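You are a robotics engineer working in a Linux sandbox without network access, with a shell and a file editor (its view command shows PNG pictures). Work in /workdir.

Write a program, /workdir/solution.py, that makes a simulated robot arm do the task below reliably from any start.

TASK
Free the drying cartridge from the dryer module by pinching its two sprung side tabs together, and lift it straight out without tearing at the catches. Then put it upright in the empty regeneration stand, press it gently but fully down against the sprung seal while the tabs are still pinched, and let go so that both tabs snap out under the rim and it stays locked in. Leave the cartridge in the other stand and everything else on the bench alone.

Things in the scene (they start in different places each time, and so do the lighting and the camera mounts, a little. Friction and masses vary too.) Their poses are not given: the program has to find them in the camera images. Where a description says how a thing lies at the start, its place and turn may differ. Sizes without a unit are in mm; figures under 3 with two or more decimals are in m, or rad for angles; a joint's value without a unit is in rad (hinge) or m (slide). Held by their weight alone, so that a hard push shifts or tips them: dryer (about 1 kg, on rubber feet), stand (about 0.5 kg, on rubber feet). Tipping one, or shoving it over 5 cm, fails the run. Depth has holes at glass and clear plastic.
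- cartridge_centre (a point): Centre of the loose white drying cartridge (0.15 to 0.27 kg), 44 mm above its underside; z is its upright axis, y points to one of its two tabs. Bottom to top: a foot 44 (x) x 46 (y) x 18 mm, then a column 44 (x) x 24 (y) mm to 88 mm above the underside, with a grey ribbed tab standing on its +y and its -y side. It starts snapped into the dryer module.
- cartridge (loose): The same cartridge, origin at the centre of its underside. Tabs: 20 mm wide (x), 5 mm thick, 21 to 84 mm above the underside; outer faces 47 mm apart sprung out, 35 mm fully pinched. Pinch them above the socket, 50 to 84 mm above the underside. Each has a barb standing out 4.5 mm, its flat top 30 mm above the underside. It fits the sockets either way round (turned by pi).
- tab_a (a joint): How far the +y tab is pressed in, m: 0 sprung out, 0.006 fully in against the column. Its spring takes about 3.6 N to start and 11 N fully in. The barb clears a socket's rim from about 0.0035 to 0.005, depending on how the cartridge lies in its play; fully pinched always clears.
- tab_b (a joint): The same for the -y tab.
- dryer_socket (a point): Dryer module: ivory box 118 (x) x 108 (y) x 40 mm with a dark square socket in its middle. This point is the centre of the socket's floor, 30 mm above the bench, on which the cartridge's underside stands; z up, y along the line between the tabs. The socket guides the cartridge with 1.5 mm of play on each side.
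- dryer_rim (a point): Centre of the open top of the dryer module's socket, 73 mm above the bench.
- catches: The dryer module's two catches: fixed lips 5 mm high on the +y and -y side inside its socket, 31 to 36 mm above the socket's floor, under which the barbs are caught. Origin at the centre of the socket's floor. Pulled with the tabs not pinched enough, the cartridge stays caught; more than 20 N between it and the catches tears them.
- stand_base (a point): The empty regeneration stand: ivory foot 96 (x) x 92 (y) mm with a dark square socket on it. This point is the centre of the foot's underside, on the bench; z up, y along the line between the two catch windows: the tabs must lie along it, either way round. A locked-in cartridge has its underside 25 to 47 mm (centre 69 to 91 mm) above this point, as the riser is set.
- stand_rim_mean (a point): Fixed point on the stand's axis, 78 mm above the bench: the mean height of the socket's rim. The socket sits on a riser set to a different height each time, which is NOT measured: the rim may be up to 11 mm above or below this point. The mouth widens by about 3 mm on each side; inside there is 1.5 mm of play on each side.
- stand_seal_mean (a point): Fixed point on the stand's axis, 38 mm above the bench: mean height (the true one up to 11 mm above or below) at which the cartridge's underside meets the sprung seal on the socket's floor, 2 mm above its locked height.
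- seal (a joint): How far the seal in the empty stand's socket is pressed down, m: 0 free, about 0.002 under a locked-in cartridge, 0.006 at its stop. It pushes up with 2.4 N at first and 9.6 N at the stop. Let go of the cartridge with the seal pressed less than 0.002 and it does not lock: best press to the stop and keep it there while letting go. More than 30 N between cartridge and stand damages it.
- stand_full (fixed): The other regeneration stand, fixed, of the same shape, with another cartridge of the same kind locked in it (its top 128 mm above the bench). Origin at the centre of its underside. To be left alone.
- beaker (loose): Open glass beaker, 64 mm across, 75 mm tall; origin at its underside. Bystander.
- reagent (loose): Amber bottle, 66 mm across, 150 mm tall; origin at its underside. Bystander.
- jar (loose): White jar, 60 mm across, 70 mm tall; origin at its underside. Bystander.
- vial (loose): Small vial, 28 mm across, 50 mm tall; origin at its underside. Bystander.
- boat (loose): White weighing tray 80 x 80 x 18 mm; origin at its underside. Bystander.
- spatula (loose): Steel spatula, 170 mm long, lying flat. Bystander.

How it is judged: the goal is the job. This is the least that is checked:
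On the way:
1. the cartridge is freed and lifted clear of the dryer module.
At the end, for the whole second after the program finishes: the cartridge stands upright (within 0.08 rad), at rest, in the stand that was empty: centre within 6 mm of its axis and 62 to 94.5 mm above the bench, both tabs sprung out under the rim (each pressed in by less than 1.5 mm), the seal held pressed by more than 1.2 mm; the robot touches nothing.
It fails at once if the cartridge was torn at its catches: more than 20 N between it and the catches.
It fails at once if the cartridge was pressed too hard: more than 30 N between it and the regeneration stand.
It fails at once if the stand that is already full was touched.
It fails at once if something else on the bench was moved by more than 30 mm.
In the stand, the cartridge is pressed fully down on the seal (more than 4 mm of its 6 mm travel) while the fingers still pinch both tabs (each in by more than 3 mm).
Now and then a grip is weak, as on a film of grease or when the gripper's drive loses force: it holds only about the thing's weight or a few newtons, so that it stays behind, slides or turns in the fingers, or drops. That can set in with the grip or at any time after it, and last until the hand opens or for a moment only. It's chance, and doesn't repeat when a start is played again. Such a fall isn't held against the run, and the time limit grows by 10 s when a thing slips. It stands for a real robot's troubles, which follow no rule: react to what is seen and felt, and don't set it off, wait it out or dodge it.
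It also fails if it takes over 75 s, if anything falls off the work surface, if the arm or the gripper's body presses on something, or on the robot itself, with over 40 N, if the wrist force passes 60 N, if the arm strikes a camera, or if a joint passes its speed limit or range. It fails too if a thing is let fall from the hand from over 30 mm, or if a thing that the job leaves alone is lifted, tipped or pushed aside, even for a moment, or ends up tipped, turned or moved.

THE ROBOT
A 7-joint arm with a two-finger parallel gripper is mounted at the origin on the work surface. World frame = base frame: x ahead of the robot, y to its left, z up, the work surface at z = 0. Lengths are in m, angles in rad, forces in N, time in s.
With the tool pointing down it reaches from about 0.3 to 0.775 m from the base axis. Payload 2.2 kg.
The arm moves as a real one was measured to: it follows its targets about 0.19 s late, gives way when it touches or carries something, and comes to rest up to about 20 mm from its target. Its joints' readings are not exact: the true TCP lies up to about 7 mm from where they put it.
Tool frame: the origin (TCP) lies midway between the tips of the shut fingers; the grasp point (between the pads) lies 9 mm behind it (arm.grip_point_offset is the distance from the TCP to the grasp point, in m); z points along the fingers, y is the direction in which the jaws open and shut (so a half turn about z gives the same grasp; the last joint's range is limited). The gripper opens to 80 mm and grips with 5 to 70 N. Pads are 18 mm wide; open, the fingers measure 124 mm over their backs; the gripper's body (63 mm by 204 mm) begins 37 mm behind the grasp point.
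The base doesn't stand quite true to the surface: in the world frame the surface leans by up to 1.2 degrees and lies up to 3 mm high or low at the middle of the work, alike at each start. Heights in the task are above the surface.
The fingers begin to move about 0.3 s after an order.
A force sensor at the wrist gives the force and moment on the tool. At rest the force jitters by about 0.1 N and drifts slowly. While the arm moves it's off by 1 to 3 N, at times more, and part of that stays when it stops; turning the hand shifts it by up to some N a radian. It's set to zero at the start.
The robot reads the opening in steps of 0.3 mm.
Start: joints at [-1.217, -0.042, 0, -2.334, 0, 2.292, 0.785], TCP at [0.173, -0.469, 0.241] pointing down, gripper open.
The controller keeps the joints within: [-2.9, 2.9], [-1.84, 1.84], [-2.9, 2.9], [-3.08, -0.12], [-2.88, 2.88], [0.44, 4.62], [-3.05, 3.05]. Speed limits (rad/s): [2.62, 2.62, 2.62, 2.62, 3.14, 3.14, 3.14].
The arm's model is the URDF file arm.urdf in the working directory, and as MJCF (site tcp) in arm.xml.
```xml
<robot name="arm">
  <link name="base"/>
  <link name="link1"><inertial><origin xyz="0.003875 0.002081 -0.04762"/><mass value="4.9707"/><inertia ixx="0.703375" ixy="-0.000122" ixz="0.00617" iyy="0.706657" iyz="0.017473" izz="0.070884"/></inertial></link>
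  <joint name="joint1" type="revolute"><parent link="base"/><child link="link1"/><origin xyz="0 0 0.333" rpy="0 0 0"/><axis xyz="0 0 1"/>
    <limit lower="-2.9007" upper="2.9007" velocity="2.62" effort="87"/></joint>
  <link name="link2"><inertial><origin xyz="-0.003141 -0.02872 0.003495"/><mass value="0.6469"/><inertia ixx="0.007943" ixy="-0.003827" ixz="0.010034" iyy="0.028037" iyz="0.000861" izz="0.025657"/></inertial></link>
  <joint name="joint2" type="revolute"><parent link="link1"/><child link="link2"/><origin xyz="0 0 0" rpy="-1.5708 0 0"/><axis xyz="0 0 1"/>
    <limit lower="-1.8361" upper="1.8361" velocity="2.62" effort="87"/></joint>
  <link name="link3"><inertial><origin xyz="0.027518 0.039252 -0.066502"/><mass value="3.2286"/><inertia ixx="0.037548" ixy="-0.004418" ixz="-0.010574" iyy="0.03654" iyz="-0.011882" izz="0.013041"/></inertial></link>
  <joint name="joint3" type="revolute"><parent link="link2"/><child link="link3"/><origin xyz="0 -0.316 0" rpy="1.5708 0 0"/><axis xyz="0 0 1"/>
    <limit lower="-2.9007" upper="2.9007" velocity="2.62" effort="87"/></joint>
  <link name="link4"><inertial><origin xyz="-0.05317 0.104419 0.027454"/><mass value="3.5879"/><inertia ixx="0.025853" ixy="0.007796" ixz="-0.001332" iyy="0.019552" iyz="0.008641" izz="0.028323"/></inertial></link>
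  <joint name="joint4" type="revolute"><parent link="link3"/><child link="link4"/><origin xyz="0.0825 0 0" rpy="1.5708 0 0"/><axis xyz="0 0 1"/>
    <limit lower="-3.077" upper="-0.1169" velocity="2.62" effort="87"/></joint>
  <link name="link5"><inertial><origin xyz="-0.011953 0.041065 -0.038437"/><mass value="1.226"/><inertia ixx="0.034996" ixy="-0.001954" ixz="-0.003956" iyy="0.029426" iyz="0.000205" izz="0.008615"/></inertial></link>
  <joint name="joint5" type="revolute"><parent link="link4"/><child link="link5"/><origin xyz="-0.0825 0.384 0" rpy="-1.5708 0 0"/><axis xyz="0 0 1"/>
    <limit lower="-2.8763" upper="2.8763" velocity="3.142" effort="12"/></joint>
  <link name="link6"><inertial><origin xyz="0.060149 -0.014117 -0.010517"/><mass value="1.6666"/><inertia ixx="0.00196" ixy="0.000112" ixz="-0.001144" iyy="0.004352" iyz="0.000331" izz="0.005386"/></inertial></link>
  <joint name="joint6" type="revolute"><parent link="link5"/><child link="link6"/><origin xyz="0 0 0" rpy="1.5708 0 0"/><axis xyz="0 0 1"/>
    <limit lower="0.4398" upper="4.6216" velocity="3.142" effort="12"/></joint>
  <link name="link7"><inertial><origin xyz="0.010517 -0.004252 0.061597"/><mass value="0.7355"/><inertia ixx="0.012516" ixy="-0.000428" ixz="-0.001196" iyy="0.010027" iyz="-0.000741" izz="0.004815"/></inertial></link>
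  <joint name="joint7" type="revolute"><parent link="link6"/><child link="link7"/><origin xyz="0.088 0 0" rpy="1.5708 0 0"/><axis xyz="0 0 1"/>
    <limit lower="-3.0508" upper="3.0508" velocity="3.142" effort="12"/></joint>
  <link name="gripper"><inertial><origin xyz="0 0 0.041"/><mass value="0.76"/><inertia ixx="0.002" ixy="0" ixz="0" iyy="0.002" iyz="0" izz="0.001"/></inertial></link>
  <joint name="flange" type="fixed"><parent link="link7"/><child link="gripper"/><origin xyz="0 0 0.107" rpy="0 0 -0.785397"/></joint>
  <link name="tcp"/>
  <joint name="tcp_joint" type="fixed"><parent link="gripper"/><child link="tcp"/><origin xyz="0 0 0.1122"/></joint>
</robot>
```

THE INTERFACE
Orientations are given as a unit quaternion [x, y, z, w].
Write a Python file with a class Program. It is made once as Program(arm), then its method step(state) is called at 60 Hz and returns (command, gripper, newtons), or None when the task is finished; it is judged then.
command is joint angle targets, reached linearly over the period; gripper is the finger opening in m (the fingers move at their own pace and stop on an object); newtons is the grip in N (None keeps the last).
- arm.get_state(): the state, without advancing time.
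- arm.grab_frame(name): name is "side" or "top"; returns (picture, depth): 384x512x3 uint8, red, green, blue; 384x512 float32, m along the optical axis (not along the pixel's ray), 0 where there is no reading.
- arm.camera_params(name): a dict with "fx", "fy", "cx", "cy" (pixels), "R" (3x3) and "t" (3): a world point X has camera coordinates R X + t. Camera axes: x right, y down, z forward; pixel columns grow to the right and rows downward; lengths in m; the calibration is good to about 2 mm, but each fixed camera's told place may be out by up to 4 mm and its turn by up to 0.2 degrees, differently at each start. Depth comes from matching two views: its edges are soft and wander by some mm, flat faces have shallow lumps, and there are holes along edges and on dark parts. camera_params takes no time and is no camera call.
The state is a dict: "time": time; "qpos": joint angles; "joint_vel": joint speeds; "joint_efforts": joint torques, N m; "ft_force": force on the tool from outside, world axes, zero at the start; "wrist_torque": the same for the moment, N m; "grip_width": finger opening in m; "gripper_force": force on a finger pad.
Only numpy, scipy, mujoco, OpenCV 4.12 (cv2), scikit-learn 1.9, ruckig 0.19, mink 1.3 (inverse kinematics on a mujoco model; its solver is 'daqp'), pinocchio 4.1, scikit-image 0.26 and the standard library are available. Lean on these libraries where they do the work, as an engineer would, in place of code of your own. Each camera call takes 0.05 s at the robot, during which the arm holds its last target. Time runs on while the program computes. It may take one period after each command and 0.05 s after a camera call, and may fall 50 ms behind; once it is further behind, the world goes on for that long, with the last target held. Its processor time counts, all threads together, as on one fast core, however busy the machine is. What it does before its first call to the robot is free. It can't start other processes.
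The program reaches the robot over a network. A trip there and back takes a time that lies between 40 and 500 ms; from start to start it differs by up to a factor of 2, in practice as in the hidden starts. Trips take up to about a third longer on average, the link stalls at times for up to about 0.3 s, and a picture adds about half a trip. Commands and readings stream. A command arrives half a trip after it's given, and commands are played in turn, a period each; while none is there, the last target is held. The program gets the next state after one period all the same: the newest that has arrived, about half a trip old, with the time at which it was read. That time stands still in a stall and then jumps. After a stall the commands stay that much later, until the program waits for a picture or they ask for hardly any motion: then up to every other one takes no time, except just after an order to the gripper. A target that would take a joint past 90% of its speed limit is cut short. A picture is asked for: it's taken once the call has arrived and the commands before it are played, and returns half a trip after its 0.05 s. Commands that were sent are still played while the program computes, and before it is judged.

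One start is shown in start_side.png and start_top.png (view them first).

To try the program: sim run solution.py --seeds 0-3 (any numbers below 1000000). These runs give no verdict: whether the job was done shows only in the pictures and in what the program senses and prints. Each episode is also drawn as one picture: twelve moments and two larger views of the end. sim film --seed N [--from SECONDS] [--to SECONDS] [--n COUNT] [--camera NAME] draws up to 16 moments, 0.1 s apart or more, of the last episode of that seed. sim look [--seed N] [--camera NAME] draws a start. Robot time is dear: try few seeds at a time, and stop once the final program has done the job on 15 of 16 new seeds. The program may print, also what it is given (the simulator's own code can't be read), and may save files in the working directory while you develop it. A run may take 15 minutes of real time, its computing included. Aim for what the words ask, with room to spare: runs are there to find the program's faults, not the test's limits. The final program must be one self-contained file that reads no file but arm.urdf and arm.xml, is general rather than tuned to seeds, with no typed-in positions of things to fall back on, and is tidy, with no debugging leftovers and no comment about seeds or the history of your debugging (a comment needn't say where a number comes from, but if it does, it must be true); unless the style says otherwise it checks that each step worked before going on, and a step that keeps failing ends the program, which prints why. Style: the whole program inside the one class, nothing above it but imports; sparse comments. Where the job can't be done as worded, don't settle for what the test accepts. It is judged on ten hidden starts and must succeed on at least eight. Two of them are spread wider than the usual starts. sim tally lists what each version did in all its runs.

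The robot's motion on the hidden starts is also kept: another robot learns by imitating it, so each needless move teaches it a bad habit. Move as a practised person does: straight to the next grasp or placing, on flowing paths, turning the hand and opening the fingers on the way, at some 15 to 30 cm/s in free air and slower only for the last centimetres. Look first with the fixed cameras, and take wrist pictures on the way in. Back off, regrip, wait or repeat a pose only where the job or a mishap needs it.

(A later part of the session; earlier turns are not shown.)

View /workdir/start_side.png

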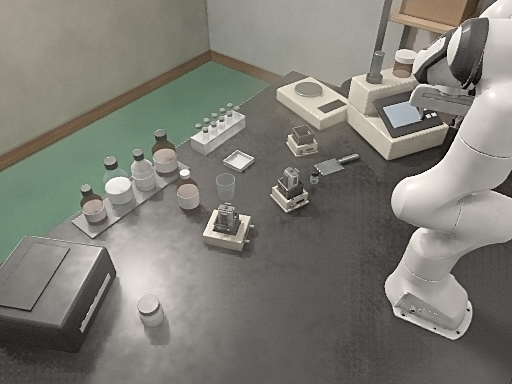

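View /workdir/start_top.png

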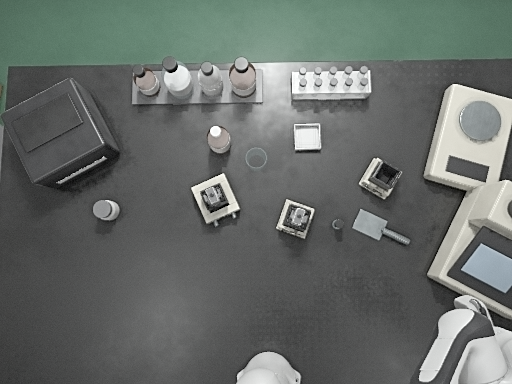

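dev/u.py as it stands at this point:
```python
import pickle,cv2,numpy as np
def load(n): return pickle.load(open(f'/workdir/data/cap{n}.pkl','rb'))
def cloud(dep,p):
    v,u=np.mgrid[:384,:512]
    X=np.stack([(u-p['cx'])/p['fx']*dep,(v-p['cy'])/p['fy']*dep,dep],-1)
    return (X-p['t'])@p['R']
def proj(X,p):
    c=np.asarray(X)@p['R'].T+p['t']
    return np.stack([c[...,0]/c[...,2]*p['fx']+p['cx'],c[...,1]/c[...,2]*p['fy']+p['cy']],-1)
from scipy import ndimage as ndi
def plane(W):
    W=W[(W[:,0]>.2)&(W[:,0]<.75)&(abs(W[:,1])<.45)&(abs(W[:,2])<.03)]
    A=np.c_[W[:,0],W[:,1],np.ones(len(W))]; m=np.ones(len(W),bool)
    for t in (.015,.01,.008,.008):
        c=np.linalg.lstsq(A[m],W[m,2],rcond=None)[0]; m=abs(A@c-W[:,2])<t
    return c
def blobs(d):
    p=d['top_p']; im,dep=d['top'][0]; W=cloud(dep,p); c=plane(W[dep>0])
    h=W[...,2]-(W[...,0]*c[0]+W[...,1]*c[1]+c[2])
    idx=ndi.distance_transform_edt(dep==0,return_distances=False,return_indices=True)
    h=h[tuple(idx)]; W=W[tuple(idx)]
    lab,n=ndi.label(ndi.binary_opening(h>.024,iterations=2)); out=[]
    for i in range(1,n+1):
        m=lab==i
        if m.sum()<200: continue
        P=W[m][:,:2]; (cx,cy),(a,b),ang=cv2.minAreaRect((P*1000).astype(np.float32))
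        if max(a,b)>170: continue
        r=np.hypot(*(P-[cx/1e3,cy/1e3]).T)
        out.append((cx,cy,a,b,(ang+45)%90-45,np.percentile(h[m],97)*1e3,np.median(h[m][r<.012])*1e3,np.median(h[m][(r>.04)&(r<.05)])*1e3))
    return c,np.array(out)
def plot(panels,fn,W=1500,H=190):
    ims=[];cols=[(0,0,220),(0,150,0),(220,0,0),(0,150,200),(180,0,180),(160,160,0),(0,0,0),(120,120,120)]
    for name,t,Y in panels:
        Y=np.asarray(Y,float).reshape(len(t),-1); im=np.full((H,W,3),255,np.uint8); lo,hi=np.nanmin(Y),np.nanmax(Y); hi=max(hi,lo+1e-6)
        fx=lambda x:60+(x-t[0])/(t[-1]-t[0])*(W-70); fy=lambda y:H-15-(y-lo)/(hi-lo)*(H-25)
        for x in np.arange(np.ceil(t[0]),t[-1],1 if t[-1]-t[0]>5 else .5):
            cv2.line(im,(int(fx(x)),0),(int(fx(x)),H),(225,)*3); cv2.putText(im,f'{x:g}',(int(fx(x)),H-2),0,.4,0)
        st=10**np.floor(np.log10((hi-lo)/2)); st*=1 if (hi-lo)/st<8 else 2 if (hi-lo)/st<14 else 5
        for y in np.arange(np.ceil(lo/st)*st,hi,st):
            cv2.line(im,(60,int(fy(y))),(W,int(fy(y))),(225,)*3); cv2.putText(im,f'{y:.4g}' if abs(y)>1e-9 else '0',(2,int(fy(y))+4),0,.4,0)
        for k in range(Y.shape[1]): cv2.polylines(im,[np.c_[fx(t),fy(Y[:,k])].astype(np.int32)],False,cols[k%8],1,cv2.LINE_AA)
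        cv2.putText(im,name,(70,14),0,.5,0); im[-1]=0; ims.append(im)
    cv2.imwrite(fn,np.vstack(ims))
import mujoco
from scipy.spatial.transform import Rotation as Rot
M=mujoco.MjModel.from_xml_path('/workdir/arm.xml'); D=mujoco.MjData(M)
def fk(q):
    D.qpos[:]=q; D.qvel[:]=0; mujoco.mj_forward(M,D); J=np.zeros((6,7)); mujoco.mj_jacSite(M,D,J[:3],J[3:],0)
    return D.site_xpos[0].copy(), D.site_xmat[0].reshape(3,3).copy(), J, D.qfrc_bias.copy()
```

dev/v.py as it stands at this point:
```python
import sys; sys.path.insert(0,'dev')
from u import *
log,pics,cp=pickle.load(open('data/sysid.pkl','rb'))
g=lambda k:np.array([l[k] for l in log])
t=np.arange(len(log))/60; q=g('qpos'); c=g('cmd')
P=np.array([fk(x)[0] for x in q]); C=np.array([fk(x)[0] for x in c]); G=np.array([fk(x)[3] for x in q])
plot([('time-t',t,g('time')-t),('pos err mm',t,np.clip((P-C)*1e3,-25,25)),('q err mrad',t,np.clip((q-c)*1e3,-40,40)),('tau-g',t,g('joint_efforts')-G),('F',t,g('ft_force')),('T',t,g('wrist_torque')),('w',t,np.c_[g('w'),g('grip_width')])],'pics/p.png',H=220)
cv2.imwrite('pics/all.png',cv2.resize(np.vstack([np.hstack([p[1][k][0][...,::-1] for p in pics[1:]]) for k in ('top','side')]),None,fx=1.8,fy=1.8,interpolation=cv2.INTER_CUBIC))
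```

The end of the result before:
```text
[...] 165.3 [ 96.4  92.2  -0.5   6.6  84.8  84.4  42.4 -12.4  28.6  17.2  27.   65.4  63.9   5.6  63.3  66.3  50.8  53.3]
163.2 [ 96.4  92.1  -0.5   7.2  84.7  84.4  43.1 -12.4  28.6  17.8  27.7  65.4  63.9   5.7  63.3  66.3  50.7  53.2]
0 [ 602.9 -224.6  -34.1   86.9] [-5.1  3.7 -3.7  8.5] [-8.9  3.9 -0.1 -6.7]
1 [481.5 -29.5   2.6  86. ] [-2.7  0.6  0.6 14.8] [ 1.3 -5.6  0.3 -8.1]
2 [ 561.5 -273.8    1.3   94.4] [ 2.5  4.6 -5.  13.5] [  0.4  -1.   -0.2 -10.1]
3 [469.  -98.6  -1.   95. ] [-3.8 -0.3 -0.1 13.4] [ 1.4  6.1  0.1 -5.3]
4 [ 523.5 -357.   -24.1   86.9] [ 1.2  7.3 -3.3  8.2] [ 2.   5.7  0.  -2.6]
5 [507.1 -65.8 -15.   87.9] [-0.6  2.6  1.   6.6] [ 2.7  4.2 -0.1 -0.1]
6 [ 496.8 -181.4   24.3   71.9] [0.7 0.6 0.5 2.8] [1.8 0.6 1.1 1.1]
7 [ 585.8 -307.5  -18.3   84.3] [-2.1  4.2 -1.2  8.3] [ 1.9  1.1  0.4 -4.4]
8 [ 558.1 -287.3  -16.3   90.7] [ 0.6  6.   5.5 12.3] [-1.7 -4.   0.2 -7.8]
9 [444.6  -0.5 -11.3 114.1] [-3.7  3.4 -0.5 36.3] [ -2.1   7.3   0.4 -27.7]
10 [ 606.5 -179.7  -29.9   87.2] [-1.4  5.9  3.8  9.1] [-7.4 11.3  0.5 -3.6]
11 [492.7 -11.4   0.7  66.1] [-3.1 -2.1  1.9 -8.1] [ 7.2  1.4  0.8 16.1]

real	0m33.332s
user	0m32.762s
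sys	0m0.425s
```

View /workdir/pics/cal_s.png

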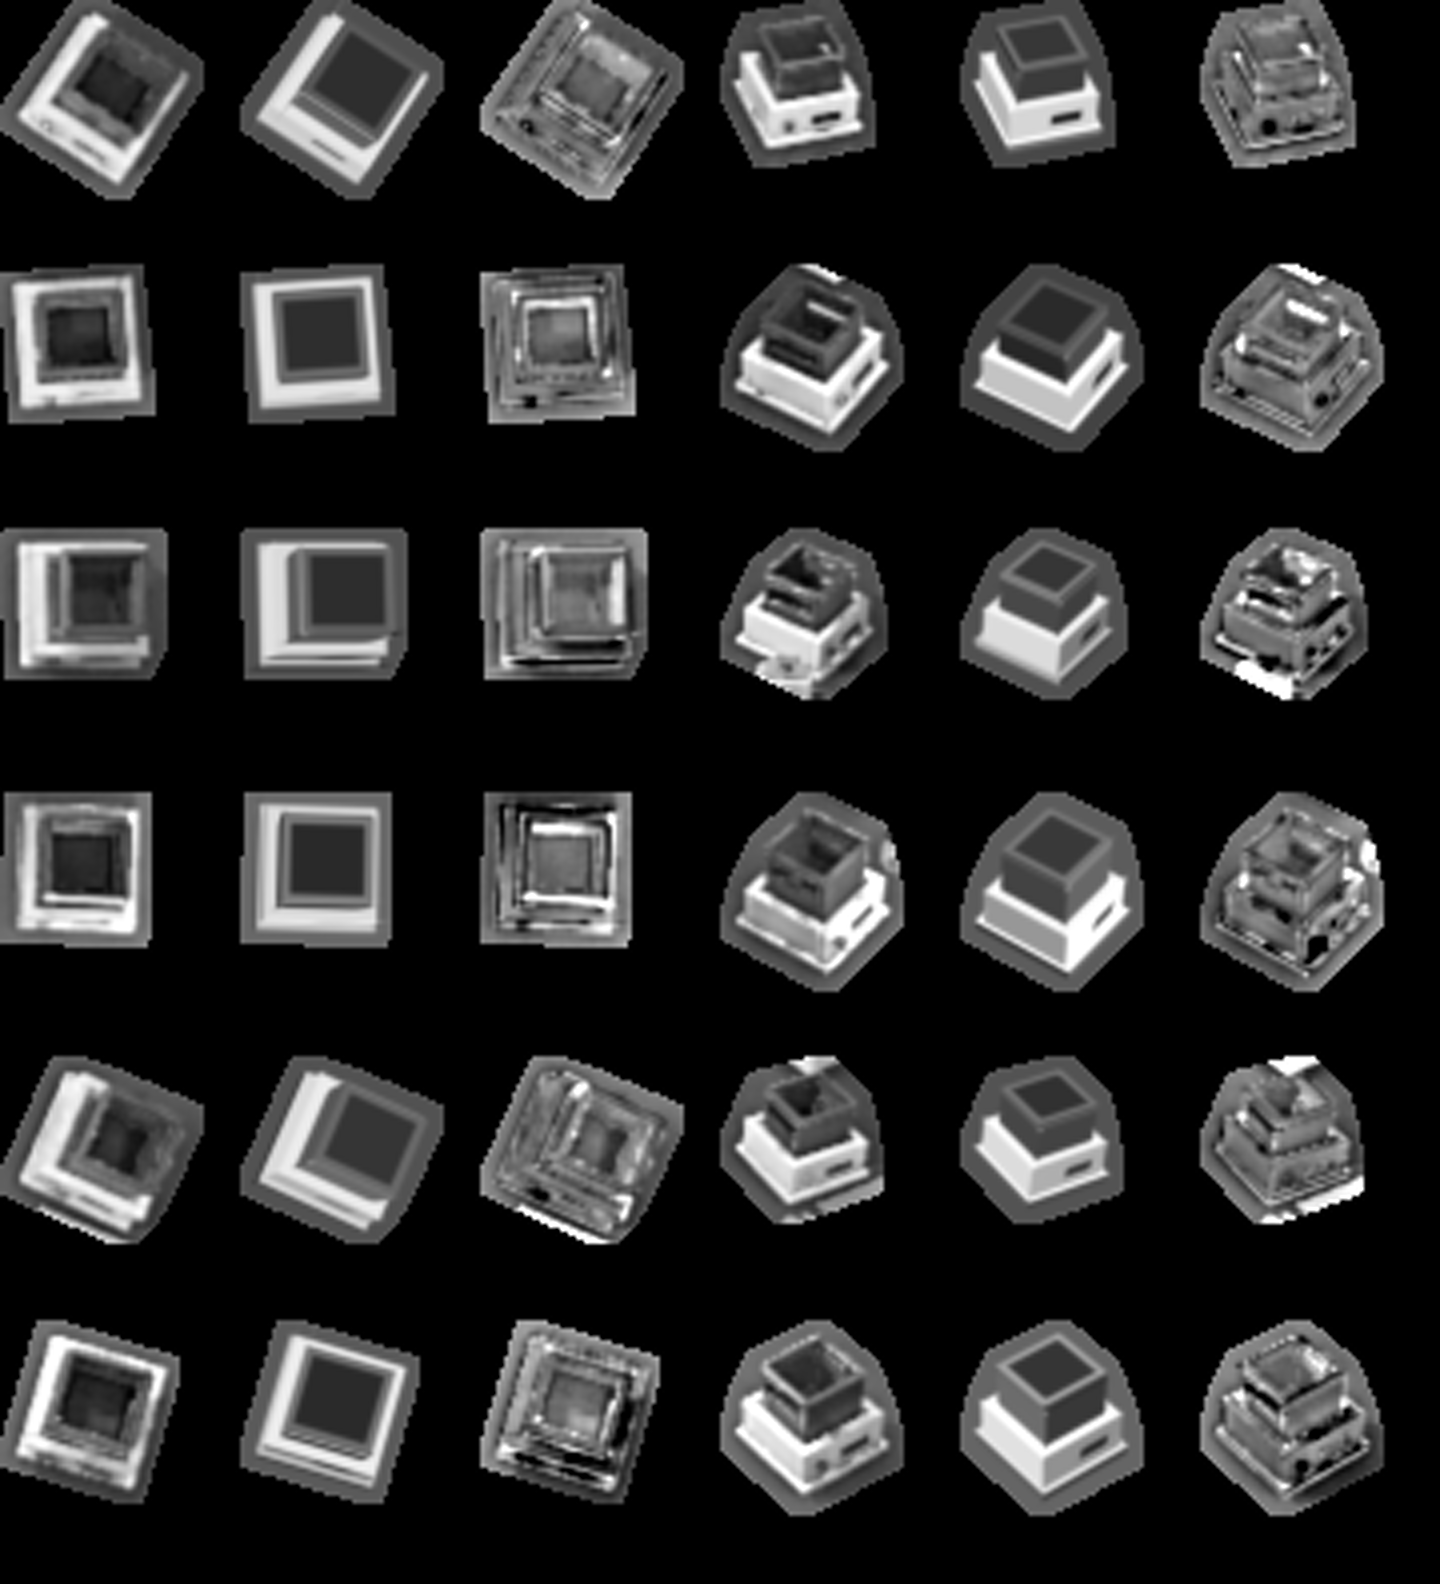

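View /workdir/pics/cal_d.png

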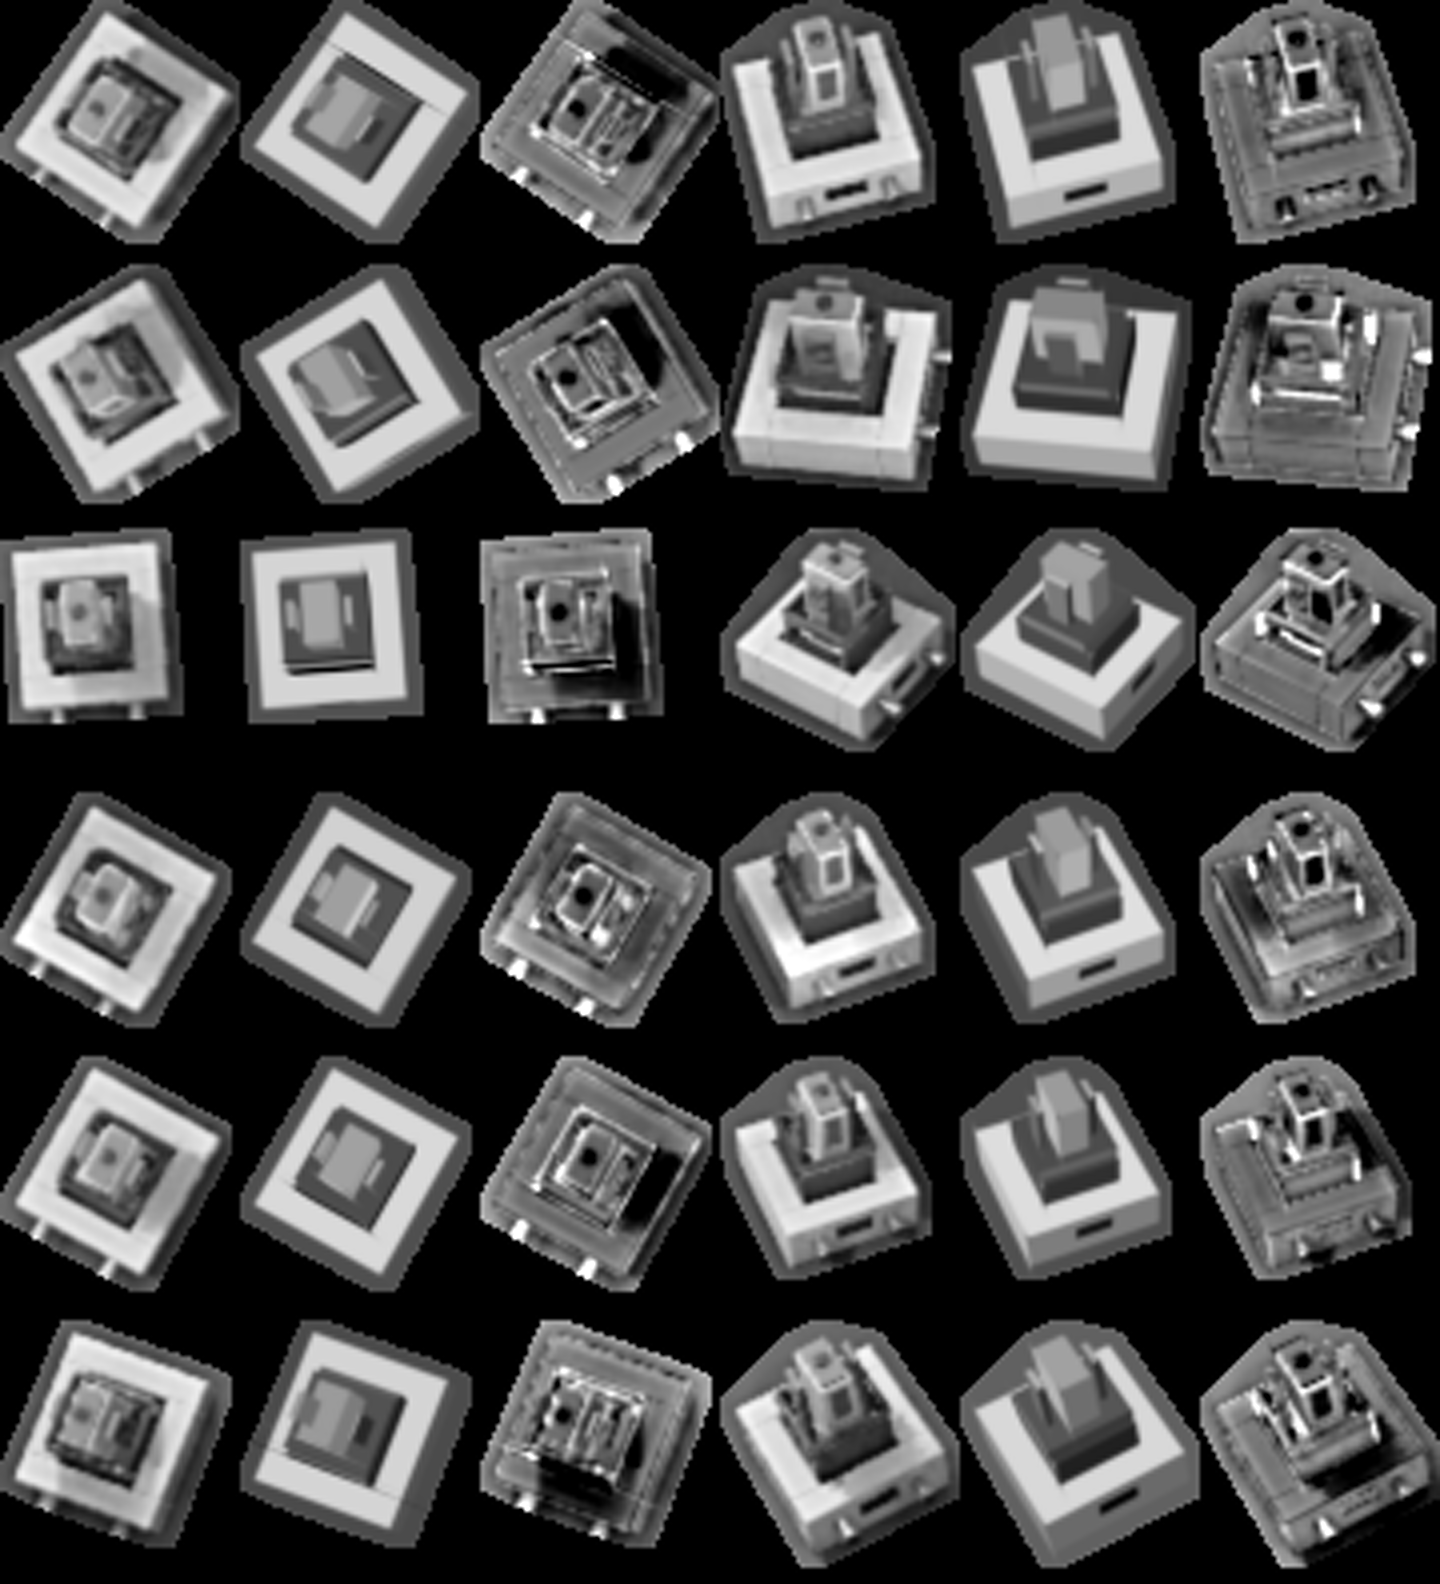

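```bash
cd /workdir; cat > dev/armsim.py <<'E'
import sys; sys.path.insert(0,'/workdir/dev')
from u import *
P0=np.r_[42,41,55,23,35,28,11.7,320,11.5, 5,7.8,5,5.2,3,4.4,1.35,31,1.4, .75,1.1,.7,.9,.7,.75,.44, 0.1,1.8,0,-.65,0,0,0, 7.3]
class Sim:
    def __init__(s,P,q0):
        s.m=mujoco.MjModel.from_xml_path('/workdir/arm.xml'); s.m.opt.gravity[:]=0; s.m.opt.timestep=1/240; s.m.opt.integrator=mujoco.mjtIntegrator.mjINT_IMPLICITFAST
        s.P=P; s.m.dof_frictionloss[:]=np.abs(P[18:25]); s.m.dof_damping[:]=P[9:16]; s.m.dof_solref[:]=[.009,1]; s.m.dof_solimp[:,:2]=.9999
        s.d=mujoco.MjData(s.m); s.d.qpos[:]=q0; s.J=np.zeros((6,7)); s.F=np.zeros(3); mujoco.mj_forward(s.m,s.d)
    def tick(s,c0,c1):
        P=s.P; d=s.d; J=s.J; mujoco.mj_jacSite(s.m,d,J[:3],J[3:],0); A=J[:3].T@J[:3]; B=J[3:].T@J[3:]
        K=np.diag(P[:7])+P[7]*A+P[8]*B; Dm=P[16]*A+P[17]*B; b=P[25:32]+J[:3].T@s.F
        for k in range(4):
            d.qfrc_applied[:]=K@(c0+(c1-c0)*(k+.5)/4-d.qpos)-Dm@d.qvel+b; mujoco.mj_step(s.m,d)
def replay(P,log):
    T=np.array([l['time'] for l in log]); c=np.array([l['cmd'] for l in log]); t=np.arange(len(T))/60
    off=ndi.median_filter(T-t,15,mode='nearest'); tc=t+off+P[32]/60
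    tt=np.arange(0,T[-1]+.05,1/60); C=np.array([np.interp(tt,tc,x) for x in c.T]).T
    s=Sim(P,log[0]['qpos']); Q=[s.d.qpos.copy()]
    for i in range(len(tt)-1): s.tick(C[i],C[i+1]); Q.append(s.d.qpos.copy())
    return np.array([np.interp(T,tt,x) for x in np.array(Q).T]).T
if __name__=='__main__':
    from scipy.optimize import least_squares
    np.set_printoptions(precision=2,suppress=True,linewidth=200)
    log=pickle.load(open('data/sysid.pkl','rb'))[0]; q=np.array([l['qpos'] for l in log]); sc=np.maximum(abs(P0),1)*.3
    f=lambda x:np.r_[((replay(P0+(x-10)*sc,log)-q)*1e3)[::4].ravel(),(x-10)*5]
    print((replay(P0,log)-q).std(0)*1e3)
    r=least_squares(f,np.full(len(P0),10.),diff_step=.003,max_nfev=15,loss='soft_l1'); P=P0+(r.x-10)*sc; np.save('data/P.npy',P)
    print((replay(P,log)-q).std(0)*1e3,P[:9],P[9:18],P[18:25],P[25:],sep='\n')
E
time python dev/armsim.py
```

```text
[3.84 2.7  1.9  3.07 0.04 3.47 3.84]
[1.16 1.67 0.71 1.24 0.02 0.64 0.48]
[ 52.36  47.9   35.11  30.2   35.    40.46  10.51 315.75  12.67]
[ 5.33  8.8   4.47  5.64  3.    3.48  0.89 26.49  1.66]
[0.76 1.21 0.51 0.97 0.7  1.15 0.43]
[ 0.14  1.88 -0.   -0.49  0.    0.12 -0.08  8.84]

real	1m30.065s
user	1m34.316s
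sys	0m0.311s
```

```bash
cd /workdir; cat > solution.py <<'E'
from collections import deque
from itertools import product

import cv2
import mink
import mujoco
import numpy as np
from ruckig import InputParameter, OutputParameter, Ruckig, Synchronization
from scipy import ndimage
from scipy.optimize import least_squares
from scipy.spatial.transform import Rotation


class Program:
    """Moves the drying cartridge from the dryer into the empty stand.

    Poses are (x, y, z, yaw, pitch) in the bench frame, whose z = 0 is the bench.
    Shapes are boxes (x, y, size x, size y, bottom, top) in mm, listed bottom up.
    """

    class Failure(Exception):
        pass

    DT = 1 / 60

    # The arm's servo and friction, fitted to its free motion.
    JOINT_K = np.array([48, 45, 45, 28, 35, 36, 11.0])
    JOINT_D = np.array([5.2, 8.4, 4.7, 5.5, 3, 3.8, 1.1])
    TOOL_K = np.repeat([318, 12.2], 3)
    TOOL_D = np.repeat([28, 1.6], 3)
    FRICTION = np.array([0.75, 1.17, 0.55, 0.95, 0.7, 1.0, 0.43])
    BIAS = np.array([-0.12, -1.85, 0, 0.55, 0, -0.1, 0.06])

    GRIP_HEIGHT = 0.071
    GRIP_FORCE = 40
    PRESS_FORCE = 16
    WEIGHT = 2.1
    OPEN = 0.076

    def __init__(self, arm):
        self.arm = arm
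        self.model = mujoco.MjModel.from_xml_path("arm.xml")
        self.plan = mink.Configuration(self.model)
        self.actual = mink.Configuration(self.model)
        self.tool_task = mink.FrameTask("tcp", "site", 1.0, 1.0)
        self.elbow_task = mink.PostureTask(self.model, [0, 0, 1, 0, 0, 0, 0])
        self.limits = [mink.ConfigurationLimit(self.model, min_distance_from_limits=0.06)]
        self.axes = [(Ruckig(n, self.DT), InputParameter(n), OutputParameter(n)) for n in (4, 1)]
        self.width = 0.08
        self.load = self.eased_load = 0.0
        self.trim = np.zeros(7)
        self.boost = np.zeros(7)
        self.speed = np.zeros(7)
        self.give = np.zeros(3)
        self.yielding = self.pressing = False
        self.forces = deque(maxlen=12)
        self.tare = np.zeros(3)
        self.state = None
        self.job = self.run()

    def step(self, state):
        self.fresh = self.state is None or state["time"] > self.state["time"]
        self.state = state
        self.forces.append(state["ft_force"])
        self.actual.update(state["qpos"])
        try:
            next(self.job)
        except StopIteration:
            return None
        except self.Failure as why:
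            print("Stopped:", why)
            return None
        return self.servo(), self.width, self.GRIP_FORCE

    # ---- the job

    def run(self):
        self.survey()
        self.start_motion()
        yield from self.pick()
        yield from self.carry()
        yield from self.insert()
        yield from self.release()

    def pick(self):
        x, y, yaw = self.dryer
        z = 0.030 + self.GRIP_HEIGHT
        self.width = self.OPEN
        yield from self.travel(x, y, yaw, 0.185, 0.150, 0.02)
        self.rise(z, 0.12)
        yield from self.settle(0.0015)
        self.zero_force()
        self.yielding = True
        self.width = 0.02
        yield from self.wait(1.5, lambda: self.state["grip_width"] < 0.036)
        yield from self.wait(0.15)
        self.held = self.pose()[2] - 0.030
        self.load = self.WEIGHT
        self.rise(0.2, 0.05)
        z0 = self.pose()[2]
        yield from self.wait(2, lambda: self.pose()[2] > z0 + 0.008)
        self.rise(0.25, 0.15)
        yield from self.wait(2, lambda: self.pose()[2] > self.held + 0.07)
        self.yielding = False

    def carry(self):
        x, y, yaw = self.stand
        yield from self.travel(x, y, yaw, self.held + 0.155, self.held + self.rim + 0.015, 0.05)
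        yield from self.settle(0.001)
        self.snap("side")

    def insert(self):
        self.zero_force()
        self.yielding = True
        self.rise(self.held + 0.01, 0.03)
        yield from self.wait(4, lambda: self.force()[2] > 4)
        self.halt()
        self.pressing = True
        print("contact", self.pose()[2] - self.held, self.rim)
        if self.pose()[2] - self.held > 0.06:
            self.snap("side")
            raise self.Failure("rim")
        for _ in range(90):
            self.load -= np.clip(0.05 * (self.PRESS_FORCE - self.force()[2]), -0.3, 0.3)
            yield
        print("pressed", self.pose()[2] - self.held, self.force())
        self.snap("side")

    def release(self):
        self.width = 0.066
        yield from self.wait(0.3)
        self.load = 0
        yield from self.wait(0.5)
        self.pressing = self.yielding = False
        self.rise(0.19, 0.15)
        yield from self.wait(1.2)
        self.snap("side")

    # ---- motion

    def pose(self):
        """Measured pose of the grasp point."""
        tool = self.to_bench @ self.actual.get_transform_frame_to_world("tcp", "site").as_matrix()
        point = tool[:3, 3] - self.arm.grip_point_offset * tool[:3, 2]
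        yaw = np.arctan2(tool[0, 1], -tool[1, 1])
        return np.r_[point, yaw, np.arctan2(-tool[2, 0], -tool[2, 2])]

    def force(self):
        return np.mean(list(self.forces)[-4:], axis=0) - self.tare

    def zero_force(self):
        self.tare = np.mean(self.forces, axis=0)

    def start_motion(self):
        self.goal = self.pose()
        self.ref = self.goal.copy()
        (_, level, _), (_, upright, _) = self.axes
        level.current_position = level.target_position = self.goal[[0, 1, 3, 4]]
        upright.current_position = upright.target_position = self.goal[[2]]
        level.synchronization = Synchronization.Phase
        upright.max_acceleration, upright.max_jerk = [0.7], [4.0]
        self.glide(*self.goal[[0, 1, 3, 4]])
        self.rise(self.goal[2], 0.1)
        self.plan.update(self.state["qpos"])
        self.elbow_task.set_target(self.state["qpos"])
        self.trail = deque([self.plan.q] * 60, maxlen=60)

    def glide(self, x, y, yaw, pitch=0.0, speed=0.29):
        level = self.axes[0][1]
        self.goal[[0, 1, 3, 4]] = x, y, yaw, pitch
        level.target_position = [x, y, yaw, pitch]
        way = np.abs(self.goal[:2] - self.ref[:2]) + 1e-3
        share = np.maximum(way / np.linalg.norm(way), 0.3)
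        level.max_velocity = [*(speed * share), 1.2, 0.8]
        level.max_acceleration = [*(0.55 * share), 2.5, 2.0]
        level.max_jerk = [*(2.0 * share), 10, 8]

    def rise(self, z, speed):
        upright = self.axes[1][1]
        self.goal[2] = z
        upright.target_position, upright.max_velocity = [z], [speed]

    def halt(self):
        """Stops the vertical motion where the hand now is."""
        self.rise(self.pose()[2], 0.1)

    def servo(self):
        """Advances the reference and returns joint targets that make up for lag, load and friction."""
        for generator, now, after in self.axes:
            generator.update(now, after)
            after.pass_to_input(now)
        x, y, yaw, pitch = self.axes[0][1].current_position
        if self.yielding and self.fresh:
            push = self.force()[:2]
            self.give[:2] += 0.004 * self.DT * np.clip(push - np.clip(push, -1.2, 1.2), -4, 4)
        elif not self.yielding:
            self.give *= 0.97
        self.ref = np.array([x, y, self.axes[1][1].current_position[0], yaw, pitch])
        tool = np.eye(4)
        tool[:3, :3] = Rotation.from_euler("xyz", [np.pi, pitch, yaw]).as_matrix()
        tool[:3, 3] = self.ref[:3] + self.give + self.arm.grip_point_offset * tool[:3, 2]
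        self.tool_task.set_target(mink.SE3.from_matrix(self.to_world @ tool))
        change = mink.solve_ik(self.plan, [self.tool_task, self.elbow_task], self.DT, "daqp", 1e-6, limits=self.limits)
        self.plan.integrate_inplace(change, self.DT)
        q = self.plan.q
        accel = np.clip(0.5 * (change - self.speed) / self.DT, -3, 3)
        self.speed += 0.5 * (change - self.speed)
        self.trail.append(q)

        jac, mass = np.zeros((6, 7)), np.zeros(7)
        mujoco.mj_jacSite(self.model, self.plan.data, jac[:3], jac[3:], 0)
        mujoco.mj_forward(self.model, self.plan.data)
        mujoco.mj_mulM(self.model, self.plan.data, mass, accel)
        stiffness = np.diag(self.JOINT_K) + jac.T * self.TOOL_K @ jac
        damping = np.diag(self.JOINT_D) + jac.T * self.TOOL_D @ jac

        # The readings are late, so they are compared with the nearest of the references due about now.
        errors = np.array(self.trail)[-self.lag - 5:-self.lag + 2] - self.state["qpos"]
        error = errors[np.argmin(np.linalg.norm(errors @ jac[:3].T, axis=1))]
        if self.pressing:
            self.boost *= 0.9
        elif self.fresh:
            wanted = self.speed + 3.0 * error
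            self.boost += 0.25 * (0.85 * self.FRICTION * np.tanh(wanted / 0.008) - self.boost)
            calm = np.exp(-np.linalg.norm(jac[:3] @ self.speed) / 0.1)
            self.trim += 1.5 * calm * self.DT * stiffness @ np.clip(error, -0.01, 0.01)
            self.trim = np.clip(self.trim, -self.FRICTION, self.FRICTION)
        self.eased_load += 0.25 * (self.load - self.eased_load)
        torque = (mass + damping @ self.speed + self.BIAS + self.boost + self.trim
                  + self.eased_load * self.to_world[:3, 2] @ jac[:3])
        return q + np.linalg.solve(stiffness, torque)

    def wait(self, seconds, until=lambda: False):
        for _ in range(round(seconds / self.DT)):
            if until():
                return True
            yield
        return until()

    def settle(self, tolerance):
        yield from self.wait(10, lambda: np.abs(self.ref - self.goal).max() < 1e-3)
        return (yield from self.wait(0.8, lambda: np.abs(self.pose() - self.goal)[:3].max() < tolerance))

    def travel(self, x, y, yaw, cruise, arrive, near):
        """Crosses at the cruising height and starts down when within `near` of the goal."""
        self.glide(x, y, yaw)
        self.rise(cruise, 0.18)
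        yield from self.wait(10, lambda: np.linalg.norm(self.ref[:2] - self.goal[:2]) < near)
        self.rise(arrive, 0.15)

    # ---- sight

    CORNERS = np.array([[-1, -1], [1, -1], [1, 1], [-1, 1]])
    FACES = np.array([np.roll([[s, -1, -s], [s, 1, -s], [s, 1, s], [s, -1, s]], axis, 1)
                      for axis in range(3) for s in (-1, 1)])

    @staticmethod
    def stand_shape(rim):
        return [(0, 0, 96, 92, 0, 6), (0, 0, 85, 84, 6, 41), (-42.5, -12, 0, 28, 16, 26),
                (0, 0, 65, 64, 41, rim - 5), (0, 0, 63, 66, rim - 5, rim), (0, 0, 51, 53, rim, rim)]

    @staticmethod
    def dryer_shape(_=None):
        return [(0, 0, 119, 109, 4, 40), (-59.5, 0, 0, 30, 19, 30), (0, 0, 71, 63, 40, 63), (0, 0, 60, 65, 63, 73),
                (0, -21, 20, 5, 73, 114), (0, 0, 44, 24, 73, 118), (0, 21, 20, 5, 73, 114)]

    def snap(self, name):
        picture, depth = self.arm.grab_frame(name)
        return cv2.GaussianBlur(picture.astype(np.float32).mean(axis=2), (0, 0), 0.6), depth

    @staticmethod
    def cloud(camera, depth):
        v, u = np.nonzero(depth)
        rays = np.c_[(u - camera["cx"]) / camera["fx"], (v - camera["cy"]) / camera["fy"], np.ones(len(u))]
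        return (rays * depth[v, u, None] - camera["t"]) @ camera["R"]

    @staticmethod
    def project(camera, points):
        local = points @ camera["R"].T + camera["t"]
        return local[..., :2] / local[..., 2:] * (camera["fx"], camera["fy"]) + (camera["cx"], camera["cy"])

    def find_bench(self, depths):
        planes = []
        for name, depth in depths.items():
            points = self.cloud(self.arm.camera_params(name), depth)[::7]
            points = points[(np.abs(points - (0.475, 0, 0)) < (0.275, 0.45, 0.03)).all(axis=1)]
            terms = np.c_[points[:, :2], np.ones(len(points))]
            keep = np.ones(len(points), bool)
            for limit in (0.015, 0.01, 0.008, 0.008):
                plane = np.linalg.lstsq(terms[keep], points[keep, 2])[0]
                keep = np.abs(terms @ plane - points[:, 2]) < limit
            planes.append(plane)
        slope_x, slope_y, height = np.mean(planes, axis=0)
        self.to_world = np.eye(4)
        self.to_world[:3, :3] = Rotation.from_rotvec([slope_y, -slope_x, 0]).as_matrix()
        self.to_world[2, 3] = height
        self.to_bench = np.linalg.inv(self.to_world)
        self.cameras = {}
        for name in depths:
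            camera = dict(self.arm.camera_params(name))
            camera["t"] = camera["t"] + camera["R"] @ self.to_world[:3, 3]
            camera["R"] = camera["R"] @ self.to_world[:3, :3]
            self.cameras[name] = camera

    CELL = 0.004
    MAP_CORNER = np.array([0.16, -0.68])
    MAP_SIZE = (180, 340)

    def height_map(self, depth):
        points = self.cloud(self.cameras["top"], depth)
        cells = np.round((points[:, :2] - self.MAP_CORNER) / self.CELL).astype(int)
        inside = ((cells >= 0) & (cells < self.MAP_SIZE)).all(axis=1)
        heights = np.full(self.MAP_SIZE, -1, np.float32)
        np.maximum.at(heights, tuple(cells[inside].T), points[inside, 2].astype(np.float32))
        nearest = ndimage.distance_transform_edt(heights < -0.05, return_distances=False, return_indices=True)
        return heights[tuple(nearest)]

    def locate(self, heights, boxes, radius):
        """Best match of a shape in the height map: x, y, yaw (to a quarter turn) and the rms misfit."""
        u, v = np.mgrid[-radius:radius + 1, -radius:radius + 1] * self.CELL * 1000
        disc = (np.hypot(u, v) <= radius * self.CELL * 1000).astype(np.float32)
        matches = []
        for yaw in np.radians(np.arange(-45, 45, 7.5)):
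            along, across = u * np.cos(yaw) + v * np.sin(yaw), v * np.cos(yaw) - u * np.sin(yaw)
            template = np.zeros(u.shape, np.float32)
            for x, y, size_x, size_y, _, top in boxes:
                template[(np.abs(along - x) < size_x / 2 + 2) & (np.abs(across - y) < size_y / 2 + 2)] = top / 1000
            misfit = cv2.matchTemplate(heights, cv2.GaussianBlur(template, (0, 0), 1.3), cv2.TM_SQDIFF, mask=disc)
            best, _, (column, row), _ = cv2.minMaxLoc(misfit)
            matches.append((best, *(self.MAP_CORNER + (np.array([row, column]) + radius) * self.CELL), yaw))
        best, *pose = min(matches)
        return np.array(pose), np.sqrt(max(best, 0) / disc.sum())

    def render(self, camera, boxes, origin, turn, pixels):
        """How much of each pixel the background and each visible face cover."""
        eye = 1000 * turn.T @ (-camera["t"] @ camera["R"] - origin)
        layers = np.ones((1, len(pixels)), np.float32)
        for x, y, size_x, size_y, bottom, top in boxes:
            centre, half = np.array([x, y, (bottom + top) / 2]), np.array([size_x, size_y, top - bottom]) / 2
            seen = (np.outer(eye - centre, (-1, 1)) > half[:, None]) & (half[[1, 2, 0]] * half[[2, 0, 1]] > 0)[:, None]
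            quads = self.project(camera, (centre + self.FACES[seen.ravel()] * half) @ turn.T / 1000 + origin)
            edges = quads[:, [1, 2, 3, 0]] - quads
            normals = edges[..., ::-1] * (1.6, -1.6) / np.linalg.norm(edges, axis=-1, keepdims=True)
            sides = np.tanh(np.float32(normals) @ pixels.T - np.float32(normals * quads).sum(axis=-1, keepdims=True))
            cover = np.maximum(sides[:, :2] + sides[:, 2:], 0).prod(axis=1) / 4
            layers = np.vstack([layers * np.maximum(1 - cover.sum(axis=0), 0), cover])
        return layers

    def region(self, camera, boxes, origin, turn, margin):
        corners = np.array([(x + i * size_x / 2, y + j * size_y / 2, z) for x, y, size_x, size_y, *ends in boxes
                            for (i, j), z in product(self.CORNERS, ends)])
        outline = np.int32(self.project(camera, corners @ turn.T / 1000 + origin).round())
        mask = cv2.fillConvexPoly(np.zeros((384, 512), np.uint8), cv2.convexHull(outline), 1)
        return cv2.dilate(mask, np.ones((2 * margin + 1,) * 2)) > 0

    @staticmethod
    def misfit(layers, values):
        """Robust residuals of a picture against a rendering, each face given its best brightness."""
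        weights = np.ones_like(values)
        for _ in range(3):
            weighted = layers * weights
            shades = np.linalg.solve(weighted @ layers.T + 0.05 * np.eye(len(layers)), weighted @ values + 0.025)
            rest = (values - np.float32(shades) @ layers) / 0.12
            weights = 1 / (1 + rest ** 2)
        return np.sign(rest) * np.sqrt(np.log1p(rest ** 2))

    @staticmethod
    def descend(residuals, start, rounds):
        """Least squares over parameters in mm and degrees."""
        def slopes(p):
            here = residuals(p)
            return np.array([(residuals(p + 0.4 * step) - here) / 0.4 for step in np.eye(len(p))], float).T
        fit = least_squares(lambda p: np.float64(residuals(p)), start, slopes, max_nfev=rounds, ftol=2e-3)
        return fit.x

    def refine(self, name, picture, shape, start):
        """Fits x, y, yaw and rim height of a thing on the bench; also returns the misfit of each quarter turn."""
        camera = self.cameras[name]

        def placed(p):
            return shape(p[3]), np.r_[p[:2] / 1000, 0], Rotation.from_euler("z", p[2], degrees=True).as_matrix()

        def residuals(p):
            return np.r_[self.misfit(self.render(camera, *placed(p), pixels), values), 0.1 * (p[3] - 78)]

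        found = np.array(start, float)
        for margin in (5, 3):
            mask = self.region(camera, *placed(found), margin)
            pixels = np.float32(np.argwhere(mask)[:, ::-1])
            values = picture[mask] / np.percentile(picture[mask], 90)
            found = self.descend(residuals, found, 6)
        return found, np.array([np.sum(residuals(found + (0, 0, 90 * k, 0)) ** 2) for k in range(4)])

    def measure(self, pictures, heights, shape, radius, what):
        """Pose of the dryer or the stand as each camera has it, in m and rad, with its rim height."""
        boxes = shape(78)
        if what == "stand":
            boxes[-1] = (0, 0, 44, 44, 0, 38)
        (x, y, yaw), rms = self.locate(heights, boxes, radius)
        if rms > 0.016:
            raise self.Failure(f"the {what} is not in sight")
        top, top_costs = self.refine("top", pictures["top"], shape, (1000 * x, 1000 * y, np.degrees(yaw), 78))
        side, side_costs = self.refine("side", pictures["side"], shape, (*top[:3], 78))
        quarter = np.argmin(top_costs + side_costs)
        print(what, rms, top_costs, side_costs, top, side - top)
        if quarter:
            top, _ = self.refine("top", pictures["top"], shape, top + (0, 0, 90 * quarter, 0))
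            side, _ = self.refine("side", pictures["side"], shape, side + (0, 0, 90 * quarter, 0))
        units = (0.001, 0.001, np.pi / 180, 0.001)
        return top * units, side * units

    def survey(self):
        pictures, depths = {}, {}
        for name in ("top", "side"):
            asked = self.arm.get_state()["time"]
            pictures[name], depths[name] = self.snap(name)
        self.lag = int(np.clip((self.arm.get_state()["time"] - asked) / self.DT + 1.5, 6, 40))
        self.find_bench(depths)
        self.backdrop = pictures["side"]
        self.heights = self.height_map(depths["top"])
        top, side = self.measure(pictures, self.heights, self.dryer_shape, 21, "dryer")
        self.dryer = (0.7 * top + 0.3 * side)[:3]
        self.dryer_seen = side
        top, side = self.measure(pictures, self.heights, self.stand_shape, 17, "stand")
        self.stand = (0.7 * top + 0.3 * side)[:3]
        self.stand_seen, self.rim = side, side[3]
E
cat > dev/fake.py <<'E'
import sys; sys.path[:0]=['/workdir','/workdir/dev']
from u import *
class Arm:
    grip_point_offset=.0088
    def __init__(s,d): s.d=d; s.t=0
    def grab_frame(s,c): s.t+=.117; return s.d[c][0]
    def camera_params(s,c): return s.d[c+'_p']
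    def get_state(s): return dict(time=s.t)
if __name__=='__main__':
    import solution,time
    np.set_printoptions(precision=1,suppress=True,linewidth=200)
    for n in range(12):
        p=solution.Program(Arm(load(n))); t=time.process_time(); p.survey(); print(n,time.process_time()-t)
E
export OMP_NUM_THREADS=1 OPENBLAS_NUM_THREADS=1; python dev/fake.py
```

```text
dryer 0.008055015 [1137.4 1876.  1123.3 1862.2] [ 668.5 1643.9  754.1 1718.4] [489.  266.1 -33.5  78. ] [-8.4  1.2  0.2  0. ]
stand 0.0081980415 [387.  486.7 403.4 501.4] [241.1 332.4 308.1 331.6] [ 603.2 -224.7  -34.1   87.2] [-8.4  3.  -0.1 -8. ]
0 1.6770725510000002
dryer 0.008458823 [ 929.4 1647.3  913.5 1632. ] [ 806.8 1748.1  909.  1749.8] [440.4 361.   31.1  78. ] [ 0.5 -6.4 -0.2  0. ]
stand 0.007517009 [392.9 523.8 392.5 528.4] [434.2 493.8 466.2 493.4] [481.8 -29.4   2.6  84.6] [ 1.3 -6.   0.4 -7.5]
1 1.5528240440000003
dryer 0.006232608 [1056.5 1690.7 1056.3 1651. ] [ 893.2 1529.8  956.9 1544.3] [545.8 147.    5.8  78. ] [ 0.4 -1.  -0.   0. ]
stand 0.008648203 [520.7 669.6 518.9 668. ] [665.6 693.9 679.1 694. ] [ 561.8 -278.     0.6   85.3] [ 0.7  1.7  0.1 -2.8]
2 1.304957569
dryer 0.007671412 [ 757.3 1632.7  755.8 1587.4] [ 740.1 1431.8  817.5 1460.8] [499.9 127.7 -29.   78. ] [1.5 2.5 0.4 0. ]
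stand 0.009025812 [665.2 674.7 638.8 673.4] [531.1 598.2 573.8 597.6] [469.2 -99.   -0.6  87.5] [ 2.8  3.9 -0.3  1.5]
3 1.483753836
dryer 0.008656473 [ 890.3 1639.7  888.9 1598.5] [ 714.7 1311.9  790.1 1362.1] [533.2 137.7 -27.9  78. ] [1.1 3.4 0.3 0. ]
stand 0.009946299 [478.3 510.6 483.1 509. ] [456.7 497.  492.6 496.8] [ 523.7 -357.4  -24.    86.8] [ 2.7  4.3  0.  -3.7]
4 1.3759513849999996
dryer 0.007660921 [1127.  1823.  1111.9 1820.3] [1150.6 1804.6 1219.6 1855.2] [542.6 320.7 -18.4  78. ] [ 2.1  4.7 -0.3  0. ]
stand 0.00760606 [705.  871.8 713.8 882.1] [580.2 611.1 610.5 610. ] [507.2 -65.8 -14.9  87.8] [ 2.5  4.1 -0.1 -1.7]
5 1.455683766
dryer 0.0068616867 [ 593.1 1323.6  565.4 1308.6] [ 913.8 1792.7 1045.9 1809.3] [579.9 274.8  -8.4  78. ] [ 3.4  2.  -0.4  0. ]
stand 0.007460556 [472.8 488.8 476.9 499.4] [816.5 847.6 816.1 847.6] [ 497.  -181.4   24.3   71.4] [1.4 1.2 1.1 0.5]
6 1.4461608670000015
dryer 0.007423548 [1607.9 2145.7 1621.  2102.7] [ 736.9 1620.2  831.6 1665.9] [482.2 327.4 -14.5  78. ] [-0.5 -3.3 -0.2  0. ]
stand 0.0076819756 [358.2 410.7 370.8 410.5] [257.9 320.3 302.8 320. ] [ 586.1 -307.7  -18.3   88.1] [ 2.4  0.3  0.5 -9.3]
7 1.58306681
dryer 0.010361941 [ 745.5 1525.9  746.1 1478.9] [ 920.3 1607.8  981.4 1626.8] [457.3 277.5  19.9  78. ] [-3.8 -3.   0.3  0. ]
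stand 0.008254522 [617.  629.7 618.9 628.9] [458.4 525.9 502.5 525.8] [ 557.9 -287.3  -16.3   88.8] [-2.1 -2.8  0.2 -6.9]
8 1.6898394369999998
dryer 0.008458193 [ 746.7 1579.6  732.5 1537.1] [ 440.1 1130.1  527.9 1157.7] [526.4 145.9 -24.4  78. ] [-3.8  8.   0.   0. ]
stand 0.008949725 [522.5 609.3 507.8 624.4] [253.6 351.  302.5 350.6] [444.7  -0.4 -11.3 108.6] [ -2.5   8.1   0.5 -23.4]
9 1.3561638309999982
dryer 0.009614486 [ 864.8 1518.7  873.8 1481.2] [ 684.  1387.2  800.5 1401.8] [639.2 238.4  19.2  78. ] [-7.9  5.5  0.2  0. ]
stand 0.011521982 [355.4 458.  376.7 469.5] [279.6 362.7 340.7 362.8] [ 607.1 -180.2  -29.9   87.3] [-5.4  8.2  0.6 -4.4]
10 1.3812483549999968
dryer 0.009135765 [ 791.2 1742.   771.  1722.3] [ 605.8 1327.2  673.5 1385. ] [563.7 252.8 -32.3  78. ] [ 9.4 -2.6 -0.1  0. ]
stand 0.008152788 [349.9 464.8 351.4 464.3] [484.2 535.  514.  534. ] [493.1 -11.4   0.7  67.6] [ 8.6 -1.3  1.   8. ]
11 1.5517150539999989
```

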